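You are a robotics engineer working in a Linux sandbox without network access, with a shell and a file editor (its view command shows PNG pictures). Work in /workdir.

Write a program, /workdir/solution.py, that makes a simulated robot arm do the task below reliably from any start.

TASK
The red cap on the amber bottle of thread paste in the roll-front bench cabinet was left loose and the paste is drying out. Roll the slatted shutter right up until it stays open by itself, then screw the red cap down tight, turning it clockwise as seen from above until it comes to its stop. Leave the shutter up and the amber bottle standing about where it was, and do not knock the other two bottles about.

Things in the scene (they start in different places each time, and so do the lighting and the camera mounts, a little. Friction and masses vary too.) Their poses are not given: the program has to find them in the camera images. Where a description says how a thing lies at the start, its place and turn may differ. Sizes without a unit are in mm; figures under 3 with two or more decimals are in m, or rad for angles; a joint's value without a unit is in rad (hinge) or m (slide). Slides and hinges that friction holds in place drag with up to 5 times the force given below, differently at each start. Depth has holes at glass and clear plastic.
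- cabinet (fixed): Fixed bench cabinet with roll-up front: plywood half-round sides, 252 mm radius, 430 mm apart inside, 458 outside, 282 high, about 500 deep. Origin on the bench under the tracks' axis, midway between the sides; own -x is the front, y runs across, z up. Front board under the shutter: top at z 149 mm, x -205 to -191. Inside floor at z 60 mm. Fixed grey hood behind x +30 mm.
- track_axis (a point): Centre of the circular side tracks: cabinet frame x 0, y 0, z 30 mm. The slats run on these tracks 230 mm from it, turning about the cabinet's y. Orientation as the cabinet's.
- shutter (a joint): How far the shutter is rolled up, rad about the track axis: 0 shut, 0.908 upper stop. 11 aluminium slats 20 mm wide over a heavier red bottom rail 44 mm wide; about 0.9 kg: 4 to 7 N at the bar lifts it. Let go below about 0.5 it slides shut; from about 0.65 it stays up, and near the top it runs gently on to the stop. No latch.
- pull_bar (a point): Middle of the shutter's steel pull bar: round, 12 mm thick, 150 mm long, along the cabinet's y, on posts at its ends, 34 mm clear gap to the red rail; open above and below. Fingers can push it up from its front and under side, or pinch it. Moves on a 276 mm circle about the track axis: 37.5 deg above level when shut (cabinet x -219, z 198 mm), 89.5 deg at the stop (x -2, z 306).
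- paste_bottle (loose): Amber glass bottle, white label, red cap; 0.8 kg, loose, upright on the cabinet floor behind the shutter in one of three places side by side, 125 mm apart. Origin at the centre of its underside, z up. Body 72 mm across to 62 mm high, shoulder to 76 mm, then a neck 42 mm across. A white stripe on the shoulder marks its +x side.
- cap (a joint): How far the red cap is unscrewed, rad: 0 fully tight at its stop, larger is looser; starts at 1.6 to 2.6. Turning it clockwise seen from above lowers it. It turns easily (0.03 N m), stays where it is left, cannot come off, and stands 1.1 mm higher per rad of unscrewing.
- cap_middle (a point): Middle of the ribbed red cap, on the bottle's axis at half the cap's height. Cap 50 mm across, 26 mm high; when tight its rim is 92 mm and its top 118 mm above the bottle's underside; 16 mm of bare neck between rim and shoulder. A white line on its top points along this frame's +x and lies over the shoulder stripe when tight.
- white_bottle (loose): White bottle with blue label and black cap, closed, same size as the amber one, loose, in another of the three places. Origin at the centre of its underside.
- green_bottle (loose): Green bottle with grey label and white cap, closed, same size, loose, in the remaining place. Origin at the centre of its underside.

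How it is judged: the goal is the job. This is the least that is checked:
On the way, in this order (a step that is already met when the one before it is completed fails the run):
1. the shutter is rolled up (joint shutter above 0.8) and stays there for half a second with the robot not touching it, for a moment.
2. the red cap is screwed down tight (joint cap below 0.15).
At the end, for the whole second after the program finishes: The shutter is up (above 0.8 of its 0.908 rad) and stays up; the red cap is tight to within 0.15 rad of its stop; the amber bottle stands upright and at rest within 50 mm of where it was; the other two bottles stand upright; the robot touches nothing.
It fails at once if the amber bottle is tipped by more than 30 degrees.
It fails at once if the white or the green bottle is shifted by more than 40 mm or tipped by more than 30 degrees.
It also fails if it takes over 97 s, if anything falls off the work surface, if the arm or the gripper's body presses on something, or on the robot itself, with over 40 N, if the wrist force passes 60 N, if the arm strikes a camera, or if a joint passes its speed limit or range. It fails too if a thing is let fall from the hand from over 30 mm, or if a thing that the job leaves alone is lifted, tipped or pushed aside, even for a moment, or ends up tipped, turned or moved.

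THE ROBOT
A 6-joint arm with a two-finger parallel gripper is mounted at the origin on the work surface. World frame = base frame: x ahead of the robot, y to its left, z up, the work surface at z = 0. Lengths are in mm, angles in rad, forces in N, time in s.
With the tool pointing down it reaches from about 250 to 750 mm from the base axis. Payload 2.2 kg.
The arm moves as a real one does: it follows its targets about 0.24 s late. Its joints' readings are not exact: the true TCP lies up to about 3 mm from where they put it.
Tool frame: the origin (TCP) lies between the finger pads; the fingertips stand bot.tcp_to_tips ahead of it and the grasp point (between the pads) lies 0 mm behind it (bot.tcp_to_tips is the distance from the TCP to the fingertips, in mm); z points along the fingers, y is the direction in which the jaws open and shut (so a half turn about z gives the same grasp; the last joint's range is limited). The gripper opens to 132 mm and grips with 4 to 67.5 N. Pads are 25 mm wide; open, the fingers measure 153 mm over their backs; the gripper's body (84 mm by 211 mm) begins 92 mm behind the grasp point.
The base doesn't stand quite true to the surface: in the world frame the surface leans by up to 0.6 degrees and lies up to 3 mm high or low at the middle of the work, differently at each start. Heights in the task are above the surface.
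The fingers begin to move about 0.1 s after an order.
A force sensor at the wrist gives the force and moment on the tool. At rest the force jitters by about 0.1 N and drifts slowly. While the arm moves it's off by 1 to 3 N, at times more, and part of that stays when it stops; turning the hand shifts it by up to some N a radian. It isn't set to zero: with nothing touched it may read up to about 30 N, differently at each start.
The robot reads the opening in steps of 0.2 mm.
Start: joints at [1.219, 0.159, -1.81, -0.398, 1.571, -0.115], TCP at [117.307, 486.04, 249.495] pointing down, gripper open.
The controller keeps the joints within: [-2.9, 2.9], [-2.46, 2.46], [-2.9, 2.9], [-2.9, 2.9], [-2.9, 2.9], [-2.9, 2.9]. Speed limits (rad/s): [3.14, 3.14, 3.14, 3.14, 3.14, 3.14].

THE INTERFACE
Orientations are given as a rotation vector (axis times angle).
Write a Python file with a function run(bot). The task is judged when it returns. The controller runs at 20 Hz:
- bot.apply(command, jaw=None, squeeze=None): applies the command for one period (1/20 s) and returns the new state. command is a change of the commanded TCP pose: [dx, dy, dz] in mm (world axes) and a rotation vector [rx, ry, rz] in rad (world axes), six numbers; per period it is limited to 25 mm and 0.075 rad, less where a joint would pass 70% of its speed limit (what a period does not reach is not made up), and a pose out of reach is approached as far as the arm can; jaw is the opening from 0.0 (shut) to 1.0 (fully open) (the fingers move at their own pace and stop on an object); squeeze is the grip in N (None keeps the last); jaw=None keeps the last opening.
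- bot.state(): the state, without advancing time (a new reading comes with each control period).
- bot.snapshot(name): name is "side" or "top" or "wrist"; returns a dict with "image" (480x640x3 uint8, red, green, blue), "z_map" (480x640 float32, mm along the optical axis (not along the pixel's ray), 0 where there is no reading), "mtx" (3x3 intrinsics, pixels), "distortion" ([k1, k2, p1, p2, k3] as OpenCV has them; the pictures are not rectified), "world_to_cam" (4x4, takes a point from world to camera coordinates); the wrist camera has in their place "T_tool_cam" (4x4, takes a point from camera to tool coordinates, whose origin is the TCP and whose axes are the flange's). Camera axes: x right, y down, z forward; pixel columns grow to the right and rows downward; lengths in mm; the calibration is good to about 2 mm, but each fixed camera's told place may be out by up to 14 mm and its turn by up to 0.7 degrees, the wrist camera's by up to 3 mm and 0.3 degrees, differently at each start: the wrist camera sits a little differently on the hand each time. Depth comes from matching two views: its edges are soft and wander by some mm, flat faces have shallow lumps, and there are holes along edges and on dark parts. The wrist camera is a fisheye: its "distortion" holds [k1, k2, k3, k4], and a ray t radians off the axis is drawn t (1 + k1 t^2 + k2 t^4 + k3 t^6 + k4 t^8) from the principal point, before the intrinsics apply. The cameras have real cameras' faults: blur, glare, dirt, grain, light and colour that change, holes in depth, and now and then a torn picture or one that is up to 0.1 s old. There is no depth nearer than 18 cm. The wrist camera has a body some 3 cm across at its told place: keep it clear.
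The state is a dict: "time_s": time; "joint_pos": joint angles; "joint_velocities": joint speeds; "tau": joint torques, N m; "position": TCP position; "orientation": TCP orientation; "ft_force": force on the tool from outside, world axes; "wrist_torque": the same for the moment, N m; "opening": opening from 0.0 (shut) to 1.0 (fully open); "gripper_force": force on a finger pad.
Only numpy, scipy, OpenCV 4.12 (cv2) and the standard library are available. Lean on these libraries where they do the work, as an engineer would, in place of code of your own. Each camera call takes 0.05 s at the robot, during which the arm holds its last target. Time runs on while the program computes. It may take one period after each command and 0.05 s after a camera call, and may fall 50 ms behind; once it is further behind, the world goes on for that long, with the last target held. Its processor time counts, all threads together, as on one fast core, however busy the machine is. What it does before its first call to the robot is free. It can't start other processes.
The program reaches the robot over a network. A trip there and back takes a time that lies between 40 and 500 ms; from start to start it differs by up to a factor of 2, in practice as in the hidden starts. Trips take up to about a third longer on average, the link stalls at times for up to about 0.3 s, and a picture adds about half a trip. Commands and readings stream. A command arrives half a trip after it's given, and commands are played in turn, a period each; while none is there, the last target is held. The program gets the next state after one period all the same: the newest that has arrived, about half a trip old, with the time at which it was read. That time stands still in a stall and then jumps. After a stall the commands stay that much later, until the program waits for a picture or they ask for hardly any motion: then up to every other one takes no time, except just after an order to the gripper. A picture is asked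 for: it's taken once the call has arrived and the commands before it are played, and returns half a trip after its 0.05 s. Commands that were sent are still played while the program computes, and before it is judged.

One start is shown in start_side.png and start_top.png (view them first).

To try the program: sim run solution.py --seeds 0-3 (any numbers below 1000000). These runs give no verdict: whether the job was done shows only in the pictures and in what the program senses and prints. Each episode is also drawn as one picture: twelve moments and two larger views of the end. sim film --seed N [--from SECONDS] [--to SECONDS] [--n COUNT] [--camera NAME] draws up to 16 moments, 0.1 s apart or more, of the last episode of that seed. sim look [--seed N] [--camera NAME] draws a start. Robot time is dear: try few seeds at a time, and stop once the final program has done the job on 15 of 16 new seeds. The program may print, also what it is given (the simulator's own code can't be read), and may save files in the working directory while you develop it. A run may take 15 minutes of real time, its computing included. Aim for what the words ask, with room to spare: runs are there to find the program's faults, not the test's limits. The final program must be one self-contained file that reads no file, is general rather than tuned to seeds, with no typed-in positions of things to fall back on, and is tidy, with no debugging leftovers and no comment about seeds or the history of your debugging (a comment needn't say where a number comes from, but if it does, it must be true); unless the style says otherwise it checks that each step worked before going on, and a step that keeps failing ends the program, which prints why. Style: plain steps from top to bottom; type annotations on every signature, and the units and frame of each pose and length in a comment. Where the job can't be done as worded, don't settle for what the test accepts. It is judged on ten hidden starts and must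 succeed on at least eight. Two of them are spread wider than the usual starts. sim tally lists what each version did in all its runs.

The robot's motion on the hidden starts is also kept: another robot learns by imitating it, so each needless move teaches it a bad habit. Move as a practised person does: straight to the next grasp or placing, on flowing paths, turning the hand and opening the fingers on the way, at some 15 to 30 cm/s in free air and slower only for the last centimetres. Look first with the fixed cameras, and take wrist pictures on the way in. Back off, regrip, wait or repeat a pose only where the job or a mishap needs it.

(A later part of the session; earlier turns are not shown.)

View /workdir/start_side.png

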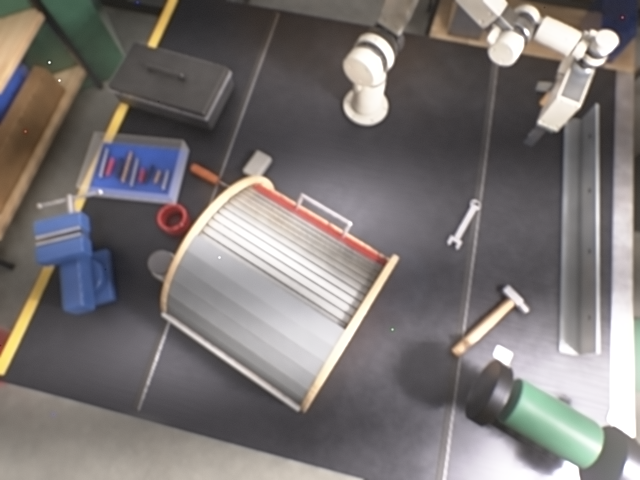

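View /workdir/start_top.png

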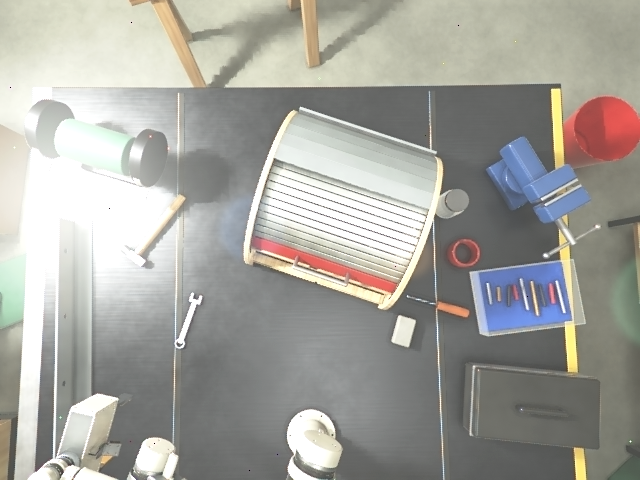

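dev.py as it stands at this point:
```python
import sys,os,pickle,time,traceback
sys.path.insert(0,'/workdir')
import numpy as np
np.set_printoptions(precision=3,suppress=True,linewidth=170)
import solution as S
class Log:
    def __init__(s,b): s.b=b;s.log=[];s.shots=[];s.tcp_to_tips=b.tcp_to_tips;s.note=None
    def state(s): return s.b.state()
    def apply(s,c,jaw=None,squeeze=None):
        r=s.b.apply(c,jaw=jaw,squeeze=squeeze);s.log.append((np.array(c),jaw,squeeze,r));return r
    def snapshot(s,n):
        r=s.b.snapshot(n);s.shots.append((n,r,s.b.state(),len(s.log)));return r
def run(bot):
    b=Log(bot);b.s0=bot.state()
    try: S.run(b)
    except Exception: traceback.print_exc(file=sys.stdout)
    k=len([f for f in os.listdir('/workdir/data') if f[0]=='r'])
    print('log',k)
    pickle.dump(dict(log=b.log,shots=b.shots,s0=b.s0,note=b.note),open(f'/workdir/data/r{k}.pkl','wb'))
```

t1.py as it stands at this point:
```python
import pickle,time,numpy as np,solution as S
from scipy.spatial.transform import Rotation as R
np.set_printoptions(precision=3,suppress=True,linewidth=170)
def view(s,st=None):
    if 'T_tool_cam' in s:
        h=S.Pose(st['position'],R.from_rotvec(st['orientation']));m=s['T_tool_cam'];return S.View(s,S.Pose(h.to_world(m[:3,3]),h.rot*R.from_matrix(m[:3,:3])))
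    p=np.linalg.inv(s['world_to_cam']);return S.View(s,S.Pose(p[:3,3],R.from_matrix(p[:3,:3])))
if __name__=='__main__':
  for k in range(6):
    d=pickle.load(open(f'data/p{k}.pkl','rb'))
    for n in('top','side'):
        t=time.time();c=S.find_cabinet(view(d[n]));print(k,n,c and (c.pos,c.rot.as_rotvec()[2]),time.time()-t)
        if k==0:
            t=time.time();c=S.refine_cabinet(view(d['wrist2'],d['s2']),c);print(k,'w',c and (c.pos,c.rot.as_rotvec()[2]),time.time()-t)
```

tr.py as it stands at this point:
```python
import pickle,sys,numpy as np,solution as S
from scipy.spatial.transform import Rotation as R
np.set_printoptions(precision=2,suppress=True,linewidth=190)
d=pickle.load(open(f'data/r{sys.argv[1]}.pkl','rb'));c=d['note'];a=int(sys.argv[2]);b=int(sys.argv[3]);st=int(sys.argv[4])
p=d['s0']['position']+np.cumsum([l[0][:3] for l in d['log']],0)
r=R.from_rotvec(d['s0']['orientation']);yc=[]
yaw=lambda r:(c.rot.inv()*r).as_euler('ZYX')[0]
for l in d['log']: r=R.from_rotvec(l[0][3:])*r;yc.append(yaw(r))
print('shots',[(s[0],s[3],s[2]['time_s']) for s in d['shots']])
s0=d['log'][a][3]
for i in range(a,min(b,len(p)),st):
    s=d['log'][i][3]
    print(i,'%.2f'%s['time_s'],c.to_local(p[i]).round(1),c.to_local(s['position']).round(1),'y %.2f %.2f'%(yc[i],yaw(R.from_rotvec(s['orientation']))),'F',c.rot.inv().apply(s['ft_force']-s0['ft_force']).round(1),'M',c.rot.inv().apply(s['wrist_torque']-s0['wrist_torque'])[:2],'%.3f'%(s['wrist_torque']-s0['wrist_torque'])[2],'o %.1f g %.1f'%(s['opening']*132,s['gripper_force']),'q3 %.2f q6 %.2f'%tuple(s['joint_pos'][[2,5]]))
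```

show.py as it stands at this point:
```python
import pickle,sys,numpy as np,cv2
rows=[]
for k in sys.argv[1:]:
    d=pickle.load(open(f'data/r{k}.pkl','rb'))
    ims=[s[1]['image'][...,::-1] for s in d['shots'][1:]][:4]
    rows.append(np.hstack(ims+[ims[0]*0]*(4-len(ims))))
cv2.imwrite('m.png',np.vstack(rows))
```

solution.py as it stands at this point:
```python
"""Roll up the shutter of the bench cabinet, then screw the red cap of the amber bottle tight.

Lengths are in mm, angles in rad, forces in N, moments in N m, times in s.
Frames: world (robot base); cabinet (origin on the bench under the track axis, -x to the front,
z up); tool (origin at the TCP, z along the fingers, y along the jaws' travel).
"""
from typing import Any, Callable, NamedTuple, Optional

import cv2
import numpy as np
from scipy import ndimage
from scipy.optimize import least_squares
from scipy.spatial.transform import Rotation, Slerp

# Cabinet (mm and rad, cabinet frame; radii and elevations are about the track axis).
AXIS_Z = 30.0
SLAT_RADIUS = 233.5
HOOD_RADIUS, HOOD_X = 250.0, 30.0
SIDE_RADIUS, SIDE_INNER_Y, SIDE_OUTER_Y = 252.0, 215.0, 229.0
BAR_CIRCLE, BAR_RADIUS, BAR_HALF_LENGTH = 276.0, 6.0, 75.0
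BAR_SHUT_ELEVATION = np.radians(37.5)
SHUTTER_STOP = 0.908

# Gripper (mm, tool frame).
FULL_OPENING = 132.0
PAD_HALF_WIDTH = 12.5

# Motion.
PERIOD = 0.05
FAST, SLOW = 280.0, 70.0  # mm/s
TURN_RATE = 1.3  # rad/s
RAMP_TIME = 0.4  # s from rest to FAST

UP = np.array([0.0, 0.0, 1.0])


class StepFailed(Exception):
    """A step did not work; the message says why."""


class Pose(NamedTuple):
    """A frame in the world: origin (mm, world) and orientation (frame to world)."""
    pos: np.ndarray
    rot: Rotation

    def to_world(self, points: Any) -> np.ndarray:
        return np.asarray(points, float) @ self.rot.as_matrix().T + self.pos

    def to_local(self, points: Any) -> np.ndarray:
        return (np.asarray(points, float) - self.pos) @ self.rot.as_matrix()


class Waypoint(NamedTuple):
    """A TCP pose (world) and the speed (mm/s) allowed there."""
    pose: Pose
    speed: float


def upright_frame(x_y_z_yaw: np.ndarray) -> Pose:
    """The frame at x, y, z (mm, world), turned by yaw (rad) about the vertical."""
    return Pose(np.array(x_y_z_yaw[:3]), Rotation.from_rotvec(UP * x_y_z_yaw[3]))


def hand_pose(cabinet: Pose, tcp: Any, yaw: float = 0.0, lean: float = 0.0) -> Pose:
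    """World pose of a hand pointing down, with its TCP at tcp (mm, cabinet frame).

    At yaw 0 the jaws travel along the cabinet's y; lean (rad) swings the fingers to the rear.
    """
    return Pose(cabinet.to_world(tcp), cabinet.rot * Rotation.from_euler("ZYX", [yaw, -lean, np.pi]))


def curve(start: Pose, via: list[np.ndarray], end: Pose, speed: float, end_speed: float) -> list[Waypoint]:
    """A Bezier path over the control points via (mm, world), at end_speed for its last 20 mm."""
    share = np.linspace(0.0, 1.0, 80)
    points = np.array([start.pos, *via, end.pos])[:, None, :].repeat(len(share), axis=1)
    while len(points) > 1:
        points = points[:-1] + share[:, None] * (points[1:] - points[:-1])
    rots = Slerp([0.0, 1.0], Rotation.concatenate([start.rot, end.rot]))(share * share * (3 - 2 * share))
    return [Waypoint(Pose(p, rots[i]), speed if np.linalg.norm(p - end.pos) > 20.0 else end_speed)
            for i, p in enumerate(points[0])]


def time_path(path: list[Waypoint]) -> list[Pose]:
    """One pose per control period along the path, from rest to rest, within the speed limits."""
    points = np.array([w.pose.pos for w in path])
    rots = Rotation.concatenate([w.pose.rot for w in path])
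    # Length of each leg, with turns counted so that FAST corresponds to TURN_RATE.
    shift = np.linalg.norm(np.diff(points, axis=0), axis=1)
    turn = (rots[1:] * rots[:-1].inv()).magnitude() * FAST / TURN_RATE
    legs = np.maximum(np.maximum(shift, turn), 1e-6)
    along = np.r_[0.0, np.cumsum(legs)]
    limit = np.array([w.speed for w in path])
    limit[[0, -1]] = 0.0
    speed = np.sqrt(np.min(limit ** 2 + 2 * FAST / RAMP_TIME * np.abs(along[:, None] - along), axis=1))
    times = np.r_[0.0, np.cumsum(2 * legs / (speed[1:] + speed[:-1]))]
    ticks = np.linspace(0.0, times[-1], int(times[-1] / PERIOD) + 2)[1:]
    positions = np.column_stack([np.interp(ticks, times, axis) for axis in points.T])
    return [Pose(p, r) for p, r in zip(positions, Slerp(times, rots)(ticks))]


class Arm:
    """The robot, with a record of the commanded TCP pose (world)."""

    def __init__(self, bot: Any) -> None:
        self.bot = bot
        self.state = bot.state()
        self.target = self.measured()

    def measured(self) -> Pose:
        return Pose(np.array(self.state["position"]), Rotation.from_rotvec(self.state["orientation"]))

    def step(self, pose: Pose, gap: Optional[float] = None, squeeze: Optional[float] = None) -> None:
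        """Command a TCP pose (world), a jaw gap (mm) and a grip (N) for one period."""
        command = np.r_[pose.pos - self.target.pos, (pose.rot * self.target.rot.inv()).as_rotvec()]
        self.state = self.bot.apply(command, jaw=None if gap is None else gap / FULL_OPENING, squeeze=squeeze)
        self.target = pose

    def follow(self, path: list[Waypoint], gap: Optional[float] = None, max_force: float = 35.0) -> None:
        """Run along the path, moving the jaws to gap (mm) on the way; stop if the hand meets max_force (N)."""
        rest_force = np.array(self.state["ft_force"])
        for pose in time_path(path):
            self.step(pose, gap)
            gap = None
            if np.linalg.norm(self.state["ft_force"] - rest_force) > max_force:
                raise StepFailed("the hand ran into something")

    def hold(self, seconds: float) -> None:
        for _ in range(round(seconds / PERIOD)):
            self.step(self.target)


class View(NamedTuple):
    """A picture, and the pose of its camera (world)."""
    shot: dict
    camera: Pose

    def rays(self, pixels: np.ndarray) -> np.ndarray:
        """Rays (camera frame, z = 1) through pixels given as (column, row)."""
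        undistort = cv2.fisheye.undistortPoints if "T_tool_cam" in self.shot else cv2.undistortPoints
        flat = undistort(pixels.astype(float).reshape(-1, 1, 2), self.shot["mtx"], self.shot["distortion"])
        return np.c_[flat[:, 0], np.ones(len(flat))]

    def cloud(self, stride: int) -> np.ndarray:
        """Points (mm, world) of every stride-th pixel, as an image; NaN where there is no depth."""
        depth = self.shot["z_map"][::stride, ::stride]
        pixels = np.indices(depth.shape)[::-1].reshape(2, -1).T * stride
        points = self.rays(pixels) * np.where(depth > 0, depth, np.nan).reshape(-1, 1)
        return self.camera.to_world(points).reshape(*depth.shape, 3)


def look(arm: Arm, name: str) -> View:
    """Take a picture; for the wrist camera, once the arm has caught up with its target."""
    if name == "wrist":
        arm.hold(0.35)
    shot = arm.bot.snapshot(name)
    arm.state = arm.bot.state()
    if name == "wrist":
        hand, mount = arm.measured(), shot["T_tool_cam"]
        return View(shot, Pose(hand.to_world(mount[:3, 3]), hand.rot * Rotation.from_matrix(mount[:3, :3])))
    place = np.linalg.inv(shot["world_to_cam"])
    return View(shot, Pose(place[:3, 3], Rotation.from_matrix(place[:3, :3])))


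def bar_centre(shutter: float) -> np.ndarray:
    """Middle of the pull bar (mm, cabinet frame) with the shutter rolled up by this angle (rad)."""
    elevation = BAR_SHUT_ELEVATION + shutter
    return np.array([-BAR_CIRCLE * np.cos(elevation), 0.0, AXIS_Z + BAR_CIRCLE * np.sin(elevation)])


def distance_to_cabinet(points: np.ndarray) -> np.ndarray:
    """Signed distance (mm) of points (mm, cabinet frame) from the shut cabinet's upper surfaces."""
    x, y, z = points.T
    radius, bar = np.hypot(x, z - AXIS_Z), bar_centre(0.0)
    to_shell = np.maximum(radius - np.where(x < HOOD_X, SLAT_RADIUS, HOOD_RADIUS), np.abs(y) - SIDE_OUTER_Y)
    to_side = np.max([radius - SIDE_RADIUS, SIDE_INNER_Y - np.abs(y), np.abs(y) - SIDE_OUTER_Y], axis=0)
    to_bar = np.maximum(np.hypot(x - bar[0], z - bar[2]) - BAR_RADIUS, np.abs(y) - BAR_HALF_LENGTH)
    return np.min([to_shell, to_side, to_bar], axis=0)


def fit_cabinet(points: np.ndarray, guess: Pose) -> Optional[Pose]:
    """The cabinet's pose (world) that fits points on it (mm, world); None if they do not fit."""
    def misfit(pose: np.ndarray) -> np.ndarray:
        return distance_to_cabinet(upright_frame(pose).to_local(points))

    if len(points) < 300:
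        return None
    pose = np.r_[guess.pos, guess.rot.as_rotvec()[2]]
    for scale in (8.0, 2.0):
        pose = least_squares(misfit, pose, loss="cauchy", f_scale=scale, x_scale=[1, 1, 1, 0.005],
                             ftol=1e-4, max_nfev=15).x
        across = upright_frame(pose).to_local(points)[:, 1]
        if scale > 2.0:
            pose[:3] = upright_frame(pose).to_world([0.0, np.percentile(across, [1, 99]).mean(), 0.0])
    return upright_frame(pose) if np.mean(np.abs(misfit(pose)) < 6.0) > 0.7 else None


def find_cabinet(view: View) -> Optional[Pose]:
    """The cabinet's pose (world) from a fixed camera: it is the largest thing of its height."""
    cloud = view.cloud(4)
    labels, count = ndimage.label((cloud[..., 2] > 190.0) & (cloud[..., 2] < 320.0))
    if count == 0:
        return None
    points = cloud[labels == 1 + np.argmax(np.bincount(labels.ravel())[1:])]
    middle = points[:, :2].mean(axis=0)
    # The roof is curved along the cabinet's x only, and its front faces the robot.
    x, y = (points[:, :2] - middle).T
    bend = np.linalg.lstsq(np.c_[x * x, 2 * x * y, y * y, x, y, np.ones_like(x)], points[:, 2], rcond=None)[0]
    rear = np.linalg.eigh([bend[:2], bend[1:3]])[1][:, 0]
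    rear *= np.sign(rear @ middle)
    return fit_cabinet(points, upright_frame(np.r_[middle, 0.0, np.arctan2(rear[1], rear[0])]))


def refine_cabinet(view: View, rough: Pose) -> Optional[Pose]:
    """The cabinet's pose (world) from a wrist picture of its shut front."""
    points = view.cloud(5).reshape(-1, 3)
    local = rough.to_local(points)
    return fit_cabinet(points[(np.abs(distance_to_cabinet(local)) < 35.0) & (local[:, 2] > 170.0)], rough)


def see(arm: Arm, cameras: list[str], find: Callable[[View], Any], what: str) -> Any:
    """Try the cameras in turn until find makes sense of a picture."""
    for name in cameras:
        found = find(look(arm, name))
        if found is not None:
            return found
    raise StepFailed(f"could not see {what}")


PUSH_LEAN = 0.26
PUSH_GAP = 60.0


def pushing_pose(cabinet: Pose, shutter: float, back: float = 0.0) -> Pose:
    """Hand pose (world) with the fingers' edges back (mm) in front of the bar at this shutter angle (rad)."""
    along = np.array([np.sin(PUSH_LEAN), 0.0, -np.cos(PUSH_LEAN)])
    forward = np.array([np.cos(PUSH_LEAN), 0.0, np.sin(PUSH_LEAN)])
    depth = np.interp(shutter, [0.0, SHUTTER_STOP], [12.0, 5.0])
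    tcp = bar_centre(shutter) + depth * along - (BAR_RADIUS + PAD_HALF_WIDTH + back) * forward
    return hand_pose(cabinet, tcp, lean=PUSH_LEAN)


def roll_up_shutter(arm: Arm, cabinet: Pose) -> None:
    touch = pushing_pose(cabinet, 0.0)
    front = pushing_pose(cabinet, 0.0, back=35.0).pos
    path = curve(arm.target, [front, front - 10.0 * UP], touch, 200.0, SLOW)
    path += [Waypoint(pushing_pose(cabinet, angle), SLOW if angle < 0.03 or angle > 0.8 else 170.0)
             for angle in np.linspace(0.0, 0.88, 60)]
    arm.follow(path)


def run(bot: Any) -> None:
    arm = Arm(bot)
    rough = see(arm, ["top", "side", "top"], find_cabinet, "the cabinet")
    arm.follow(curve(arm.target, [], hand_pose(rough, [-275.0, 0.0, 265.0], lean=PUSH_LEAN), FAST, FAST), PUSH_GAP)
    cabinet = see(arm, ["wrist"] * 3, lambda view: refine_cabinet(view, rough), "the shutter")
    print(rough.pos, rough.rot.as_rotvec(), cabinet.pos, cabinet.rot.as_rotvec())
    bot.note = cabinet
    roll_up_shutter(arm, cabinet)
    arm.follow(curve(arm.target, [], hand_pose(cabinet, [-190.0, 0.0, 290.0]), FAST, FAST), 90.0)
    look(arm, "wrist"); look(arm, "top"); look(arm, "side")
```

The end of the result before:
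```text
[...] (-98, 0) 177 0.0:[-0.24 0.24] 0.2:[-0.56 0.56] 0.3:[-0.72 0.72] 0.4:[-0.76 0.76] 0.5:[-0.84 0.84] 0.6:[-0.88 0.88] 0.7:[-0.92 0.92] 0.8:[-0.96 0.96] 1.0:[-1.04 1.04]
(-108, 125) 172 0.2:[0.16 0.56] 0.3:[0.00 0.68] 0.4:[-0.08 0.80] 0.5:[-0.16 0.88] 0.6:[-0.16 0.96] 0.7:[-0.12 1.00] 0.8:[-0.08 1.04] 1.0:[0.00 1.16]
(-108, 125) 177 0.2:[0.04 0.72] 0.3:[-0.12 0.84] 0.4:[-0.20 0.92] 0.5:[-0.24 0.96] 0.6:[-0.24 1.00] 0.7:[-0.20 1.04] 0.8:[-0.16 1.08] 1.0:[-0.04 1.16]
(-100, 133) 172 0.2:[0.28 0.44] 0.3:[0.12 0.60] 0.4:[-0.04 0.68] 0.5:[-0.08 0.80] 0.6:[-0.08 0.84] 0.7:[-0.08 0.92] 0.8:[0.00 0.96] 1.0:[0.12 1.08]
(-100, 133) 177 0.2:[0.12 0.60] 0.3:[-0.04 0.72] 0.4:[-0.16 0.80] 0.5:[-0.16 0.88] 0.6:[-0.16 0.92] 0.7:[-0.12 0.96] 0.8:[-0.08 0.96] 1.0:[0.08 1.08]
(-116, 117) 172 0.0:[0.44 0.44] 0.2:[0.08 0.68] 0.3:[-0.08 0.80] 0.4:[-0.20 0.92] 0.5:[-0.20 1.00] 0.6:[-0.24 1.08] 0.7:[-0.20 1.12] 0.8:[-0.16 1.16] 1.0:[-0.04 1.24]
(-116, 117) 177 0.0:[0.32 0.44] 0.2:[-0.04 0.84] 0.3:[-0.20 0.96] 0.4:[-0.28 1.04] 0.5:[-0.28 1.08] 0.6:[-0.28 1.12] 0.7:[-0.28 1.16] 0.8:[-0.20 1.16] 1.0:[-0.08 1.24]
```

```bash
cd /workdir; python3 - <<'E'
s=open('solution.py').read()
s=s[:s.index('PUSH_LEAN = 0.26')]
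s+='''PUSH_LEAN = 0.26
PUSH_GAP = 30.0
CAP_LEAN = 0.5


def pushing_pose(cabinet: Pose, shutter: float, back: float = 0.0) -> Pose:
    along = np.array([np.sin(PUSH_LEAN), 0.0, -np.cos(PUSH_LEAN)])
    forward = np.array([np.cos(PUSH_LEAN), 0.0, np.sin(PUSH_LEAN)])
    depth = 5.0 + 19.0 * max(0.0, 1.0 - shutter / 0.6) ** 2
    tcp = bar_centre(shutter) + depth * along - (BAR_RADIUS + PAD_HALF_WIDTH + back) * forward
    return hand_pose(cabinet, tcp, lean=PUSH_LEAN)


def roll_up_shutter(arm: Arm, cabinet: Pose) -> None:
    touch = pushing_pose(cabinet, 0.0)
    front = pushing_pose(cabinet, 0.0, back=30.0).pos
    path = curve(arm.target, [front, front - 10.0 * UP], touch, 200.0, SLOW)
    path += [Waypoint(pushing_pose(cabinet, angle), SLOW if angle < 0.05 or angle > 0.8 else 170.0)
             for angle in np.linspace(0.0, 0.88, 60)]
    arm.follow(path)


def find_cap(view: View, cabinet: Pose) -> Optional[np.ndarray]:
    cloud = cabinet.to_local(view.cloud(2))
    x, y, z = np.moveaxis(cloud, -1, 0)
    labels, count = ndimage.label((np.abs(x + 110) < 70) & (np.abs(y) < 195) & (np.abs(z - 180) < 10))
    rgb = view.shot["image"][::2, ::2].astype(float)
    red = (rgb[..., 0] - rgb[..., 1:].max(axis=-1)) / (rgb[..., 0] + 10)
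    best = max(range(1, count + 1), key=lambda k: red[labels == k].sum())
    p = cloud[labels == best]
    p = p[np.abs(p[:, 2] - np.median(p[:, 2])) < 2.5]
    return p.mean(axis=0)


def turn(arm, cabinet, tcp, a, b, speed, drop=0.0):
    return [Waypoint(hand_pose(cabinet, tcp - UP * drop * (a - y), y, CAP_LEAN), speed) for y in np.linspace(a, b, 40)]


def run(bot: Any) -> None:
    arm = Arm(bot)
    rough = see(arm, ["top", "side", "top"], find_cabinet, "the cabinet")
    arm.follow(curve(arm.target, [], hand_pose(rough, [-275.0, 0.0, 265.0], lean=PUSH_LEAN), FAST, FAST), PUSH_GAP)
    cabinet = see(arm, ["wrist"] * 3, lambda view: refine_cabinet(view, rough), "the shutter")
    bot.note = cabinet
    roll_up_shutter(arm, cabinet)
    arm.follow(curve(arm.target, [], hand_pose(cabinet, [-100.0, 0.0, 285.0], lean=CAP_LEAN), FAST, FAST), 75.0)
    cap = find_cap(look(arm, "wrist"), cabinet)
    print(cap)
    a, b = (0.8, -0.1) if cap[1] > 60 else (0.1, -0.8) if cap[1] < -60 else (0.8, -0.8)
    arm.follow(curve(arm.target, [], hand_pose(cabinet, cap + 45 * UP, a, CAP_LEAN), FAST, FAST))
    cap = find_cap(look(arm, "wrist"), cabinet)
    print(cap)
    tcp = cap - 6 * UP
    arm.follow(curve(arm.target, [], hand_pose(cabinet, tcp, a, CAP_LEAN), FAST, SLOW))
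    for i in range(int(np.ceil(2.9 / (a - b)))):
        arm.hold(0.3)
        print("stroke", len(bot.log))
        arm.step(arm.target, 30.0, 20.0)
        arm.hold(0.5)
        arm.follow(turn(arm, cabinet, tcp - 1.5 * UP, a, b, 150.0, 1.1), max_force=45)
        arm.hold(0.6)
        arm.step(arm.target, 75.0)
        look(arm, "wrist")
        tcp = tcp - UP * 0.6 * (a - b)
        arm.follow(turn(arm, cabinet, tcp, b, a, FAST))
    arm.follow(curve(arm.target, [], hand_pose(cabinet, cap + 80 * UP, a, CAP_LEAN), FAST, FAST))
    look(arm, "wrist")
'''
open('solution.py','w').write(s)
E
sim run dev.py --seeds 0-2
cat > show.py <<'E'
import pickle,sys,numpy as np,cv2,solution as S
from t1 import view
rows=[]
for k in sys.argv[1:]:
    d=pickle.load(open(f'data/r{k}.pkl','rb'));c=d['note']
    sh=[s for s in d['shots'] if s[0]=='wrist'][1:]
    cap=S.find_cap(view(sh[0][1],sh[0][2]),c);cap=getattr(cap,'top',cap)
    a=[];b=[]
    for n,s,st,_ in sh[:7]:
        v=view(s,st);p=v.camera.to_local(c.to_world(cap-[0,0,20]));u=cv2.fisheye.projectPoints(p.reshape(1,1,3),np.zeros(3),np.zeros(3),s['mtx'],s['distortion'])[0].ravel().astype(int)
        sl=np.s_[u[1]-60:u[1]+60,u[0]-60:u[0]+60]
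        a.append(cv2.resize(s['image'][sl][...,::-1],None,fx=3,fy=3,interpolation=cv2.INTER_CUBIC))
        z=s['z_map'][sl];zz=cv2.applyColorMap(np.clip((z-p[2]+50)/160*255,0,255).astype('u1'),cv2.COLORMAP_TURBO); zz[z==0]=0;b.append(cv2.resize(zz,None,fx=3,fy=3,interpolation=0))
    rows+=[np.hstack(x+[x[0]*0]*(7-len(x))) for x in(a,b)]
cv2.imwrite('m.png',np.vstack(rows))
E
python3 show.py 2 3 4
```

View /workdir/m.png

```text
seed 0: ran (31.32 s)
  peaks (forces smoothed over 0.04 s; joint_speed as a share of its limit): {'wrist_N': 13.89, 'joint_speed': 0.43}
  printed:
    [-105.974  134.102  183.469]
    [-106.361  130.511  182.376]
    stroke 180
    stroke 270
    stroke 360
    stroke 450
    log 3
seed 1: ran (24.29 s)
  peaks (forces smoothed over 0.04 s; joint_speed as a share of its limit): {'wrist_N': 23.56, 'joint_speed': 0.47}
  printed:
    [-114.1     -0.075  181.729]
    [-113.336   -4.444  181.095]
    stroke 173
    stroke 294
    log 2
seed 2: ran (31.96 s)
  peaks (forces smoothed over 0.04 s; joint_speed as a share of its limit): {'wrist_N': 14.31, 'joint_speed': 0.43}
  printed:
    [-108.248  133.018  182.75 ]
    [-112.348  127.499  182.094]
    stroke 186
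    stroke 276
    stroke 366
    stroke 456
    log 4
seed 0 drawn, picture: /workdir/pics/film_11_0.png
seed 1 drawn, picture: /workdir/pics/film_11_1.png
seed 2 drawn, picture: /workdir/pics/film_11_2.png
3 run
```

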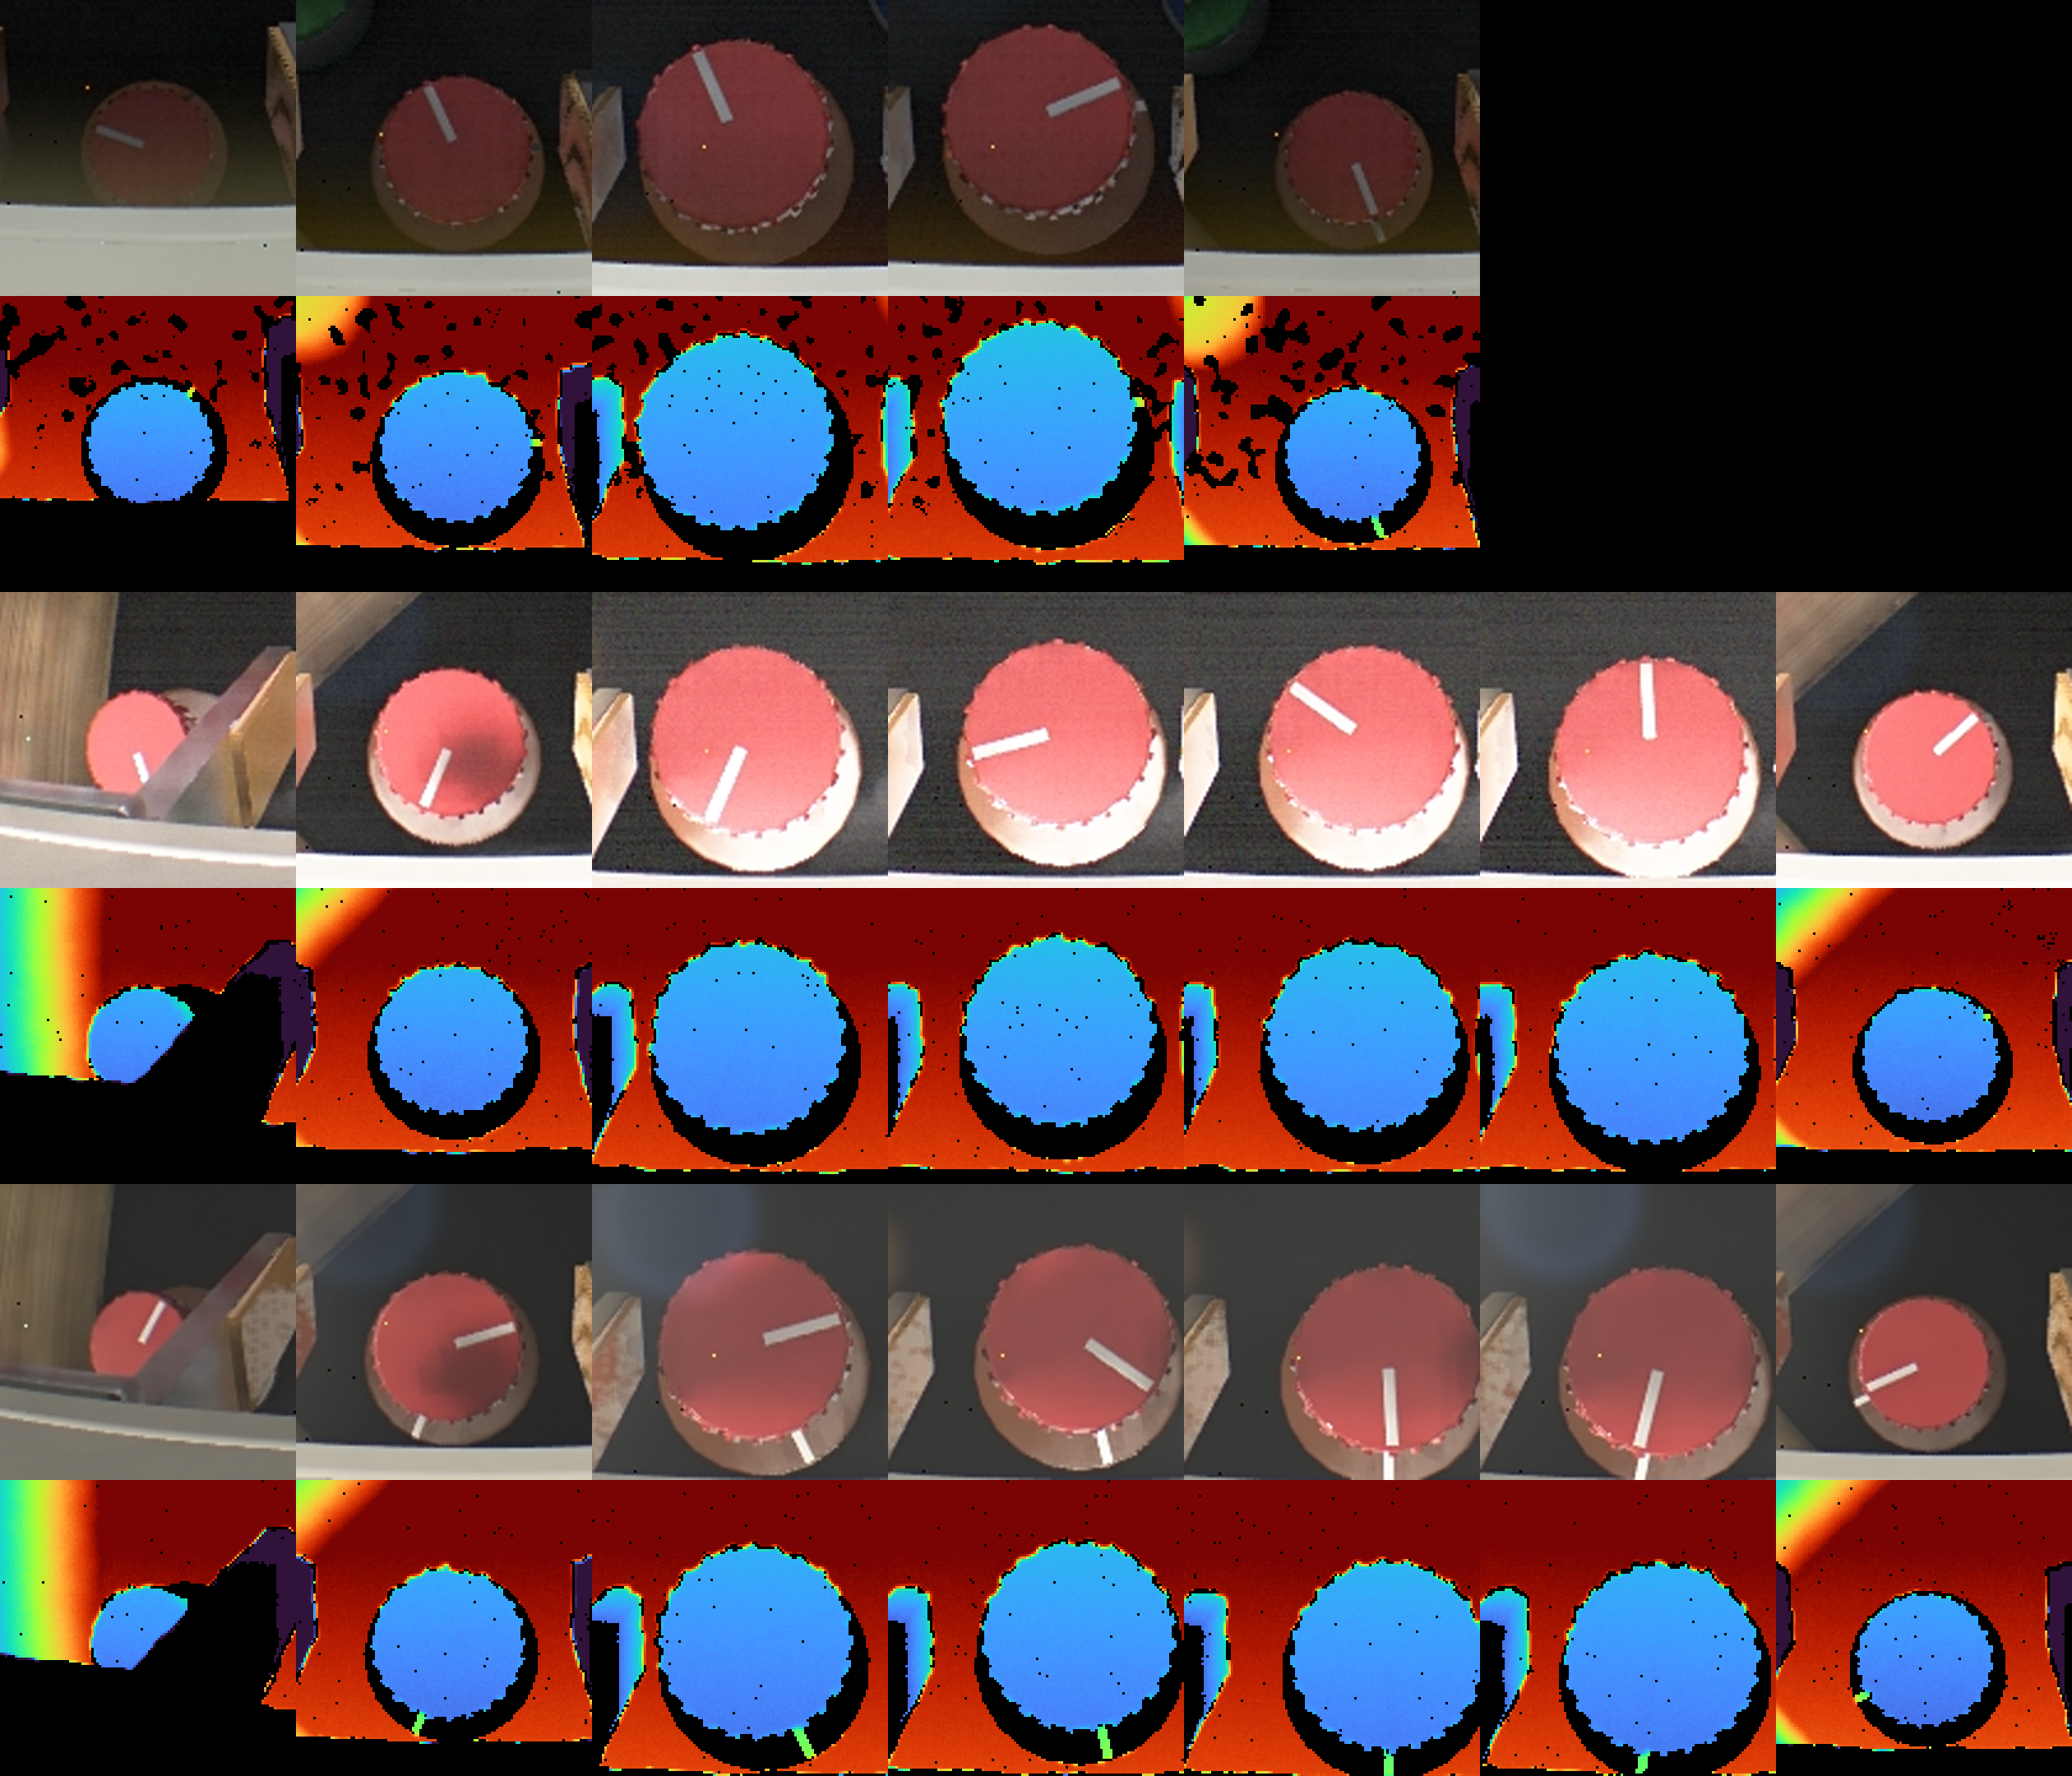

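```bash
cd /workdir; cat > pl.py <<'E'
import pickle,sys,numpy as np,cv2,solution as S
from scipy.spatial.transform import Rotation as R
def panel(t,ys,lo,hi,name,W=1900,H=170):
    im=np.full((H,W,3),255,'u1');X=(t-t[0])/(t[-1]-t[0])*(W-1)
    for g in np.linspace(lo,hi,5): v=int((hi-g)/(hi-lo)*(H-1));cv2.line(im,(0,v),(W,v),(200,200,200));cv2.putText(im,'%.2g'%g,(0,max(v,10)),0,.4,(0,0,0))
    for g in range(int(t[0])+1,int(t[-1])+1): u=int(np.interp(g,t,X));cv2.line(im,(u,0),(u,H),(225,225,225));cv2.putText(im,str(g),(u,H-3),0,.35,(0,0,0))
    for y,c in zip(ys,[(0,0,255),(0,160,0),(255,0,0),(0,0,0)]): cv2.polylines(im,[np.c_[X,(hi-y)/(hi-lo)*(H-1)].astype('i4')],0,c,1,cv2.LINE_AA)
    cv2.putText(im,name,(50,14),0,.5,(0,0,0));return im
out=[]
for k in sys.argv[1:]:
    d=pickle.load(open(f'data/r{k}.pkl','rb'));c=d['note'];L=[l[3] for l in d['log']];g=lambda n:np.array([s[n] for s in L])
    t=g('time_s');r=R.from_rotvec(g('orientation'));F=r.inv().apply(g('ft_force'));M=r.inv().apply(g('wrist_torque'))
    i0=np.flatnonzero((g('gripper_force')>12)&(g('opening')>.3))[0]-8
    F=F-F[i0-4:i0].mean(0);M=M-M[i0-4:i0].mean(0)
    Mt=M+np.cross([0,0,-.18],F);Mw=r.apply(Mt);Fw=c.rot.inv().apply(r.apply(F));p=c.to_local(g('position'));yaw=(c.rot.inv()*r).as_euler('ZYX')[:,0]
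    a=max(i0-40,0);s=np.s_[a:];dp=p-p[i0]
    out+=[panel(t[s],Fw[s].T,-20,20,f'{k} F xyz, grip'),panel(t[s],[Mw[s,2],M[s,2],yaw[s]/2,g('gripper_force')[s]/100],-.6,.6,'Mz at tcp, Mtoolz, yaw/2, grip/100'),panel(t[s],dp[s].T,-6,6,'pos')]
cv2.imwrite('m.png',np.vstack(out))
E
python3 pl.py 2 3 4; python3 tr.py 2 55 115 3
```

View /workdir/m.png

```text
shots [('top', 0, 0.1417), ('wrist', 44, 2.5667), ('wrist', 125, 6.825), ('wrist', 153, 8.4333), ('wrist', 255, 13.75), ('wrist', 376, 20.0), ('wrist', 431, 22.9417)]
55 3.17 [-260.7    2.9  177.6] [-272.6   12.9  238.7] y -0.01 -0.02 F [0. 0. 0.] M [0. 0.] 0.000 o 30.0 g 0.0 q3 -2.46 q6 0.17
58 3.32 [-249.9    0.4  163.2] [-266.7    9.   213.1] y -0.00 -0.02 F [-0.3 -0.2 -1.2] M [-0.02  0.02] -0.008 o 30.0 g 0.0 q3 -2.52 q6 0.16
61 3.46 [-239.8    0.   165. ] [-260.3    5.1  188.5] y -0.00 -0.01 F [-0.1 -0.3 -0.7] M [-0.02  0.04] -0.018 o 30.0 g 0.0 q3 -2.56 q6 0.14
64 3.62 [-230.8    0.   170. ] [-252.     2.   171.7] y -0.00 -0.01 F [ 1.  -0.6 -1.3] M [-0.01 -0.04] -0.002 o 30.0 g 0.0 q3 -2.57 q6 0.12
67 3.77 [-225.6   -0.   179. ] [-245.8    0.6  165.8] y 0.00 -0.00 F [ 0.1  0.  -1.9] M [-0.02  0.07] -0.011 o 30.0 g 0.0 q3 -2.56 q6 0.11
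70 3.92 [-218.6   -0.   190.3] [-233.6    0.6  172.2] y 0.00 -0.00 F [-0.3  0.1 -0.9] M [-0.01 -0.01] -0.008 o 30.0 g 0.0 q3 -2.53 q6 0.10
73 4.06 [-204.5   -0.   209.8] [-228.     0.4  175.5] y 0.00 -0.00 F [ 0.5  0.  -1.3] M [-0.02  0.03] -0.002 o 30.0 g 0.0 q3 -2.50 q6 0.10
76 4.21 [-188.    -0.   228.7] [-223.3    0.4  182.4] y 0.00 0.00 F [-4.5 -0.8 -7.1] M [0.09 1.32] -0.131 o 30.0 g 2.9 q3 -2.46 q6 0.10
79 4.37 [-169.5   -0.   245.6] [-209.6    0.4  199.8] y 0.00 0.00 F [-3.4 -1.1 -4.7] M [0.06 1.2 ] -0.130 o 30.0 g 2.7 q3 -2.39 q6 0.09
82 4.52 [-149.2   -0.   260.4] [-193.7    0.5  217.9] y 0.00 0.00 F [-3.2 -0.2 -5.4] M [0.06 1.16] -0.123 o 30.0 g 2.6 q3 -2.31 q6 0.09
85 4.67 [-127.3   -0.   272.7] [-175.7    0.6  237.9] y 0.00 0.00 F [-3.2 -1.2 -6.2] M [0.1  1.15] -0.092 o 30.0 g 2.5 q3 -2.23 q6 0.09
88 4.82 [-104.1   -0.   282.2] [-155.8    0.6  254.9] y 0.00 0.00 F [-3.8 -0.4 -5.4] M [0.06 1.09] -0.093 o 30.0 g 2.3 q3 -2.14 q6 0.08
91 4.96 [-79.9  -0.  289. ] [-135.7    0.6  267.5] y 0.00 0.00 F [-4.5 -1.6 -5. ] M [-0.    1.04] -0.118 o 30.0 g 2.2 q3 -2.06 q6 0.08
94 5.11 [-56.3  -0.  293.5] [-112.9    0.4  278.3] y 0.00 -0.00 F [-3.  -1.1 -4.6] M [-0.13  0.96] -0.153 o 30.0 g 2.1 q3 -1.97 q6 0.07
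97 5.26 [-43.1  -0.  295.1] [-89.    0.1 286.8] y 0.00 -0.00 F [-3.  -0.9 -5.1] M [-0.27  0.88] -0.190 o 30.0 g 1.9 q3 -1.88 q6 0.07
100 5.41 [-32.8  -0.  295.9] [-66.2  -0.2 292.6] y 0.00 -0.00 F [-2.6 -2.5 -3.6] M [-0.36  0.64] -0.199 o 30.0 g 1.5 q3 -1.80 q6 0.07
103 5.56 [-26.6  -0.  296.2] [-49.8  -0.3 295.7] y 0.00 -0.00 F [-0.7 -2.1 -1.4] M [-0.31  0.51] -0.169 o 30.0 g 1.1 q3 -1.74 q6 0.07
106 5.72 [-33.4  -0.  295.2] [-37.2  -0.1 297.3] y 0.00 -0.00 F [-1.8 -1.5 -1.8] M [-0.28  0.39] -0.138 o 30.0 g 0.9 q3 -1.69 q6 0.06
109 5.86 [-53.7  -0.  292.1] [-30.7   0.7 297.6] y 0.00 -0.00 F [ 0.   0.4 -0.7] M [0.15 0.13] 0.029 o 43.4 g 0.4 q3 -1.67 q6 0.06
112 6.01 [-81.2  -0.  287.9] [-32.1   0.6 295.6] y 0.00 -0.00 F [ 1.3  0.2 -0.2] M [ 0.   -0.09] 0.004 o 72.6 g 0.0 q3 -1.69 q6 0.06
```

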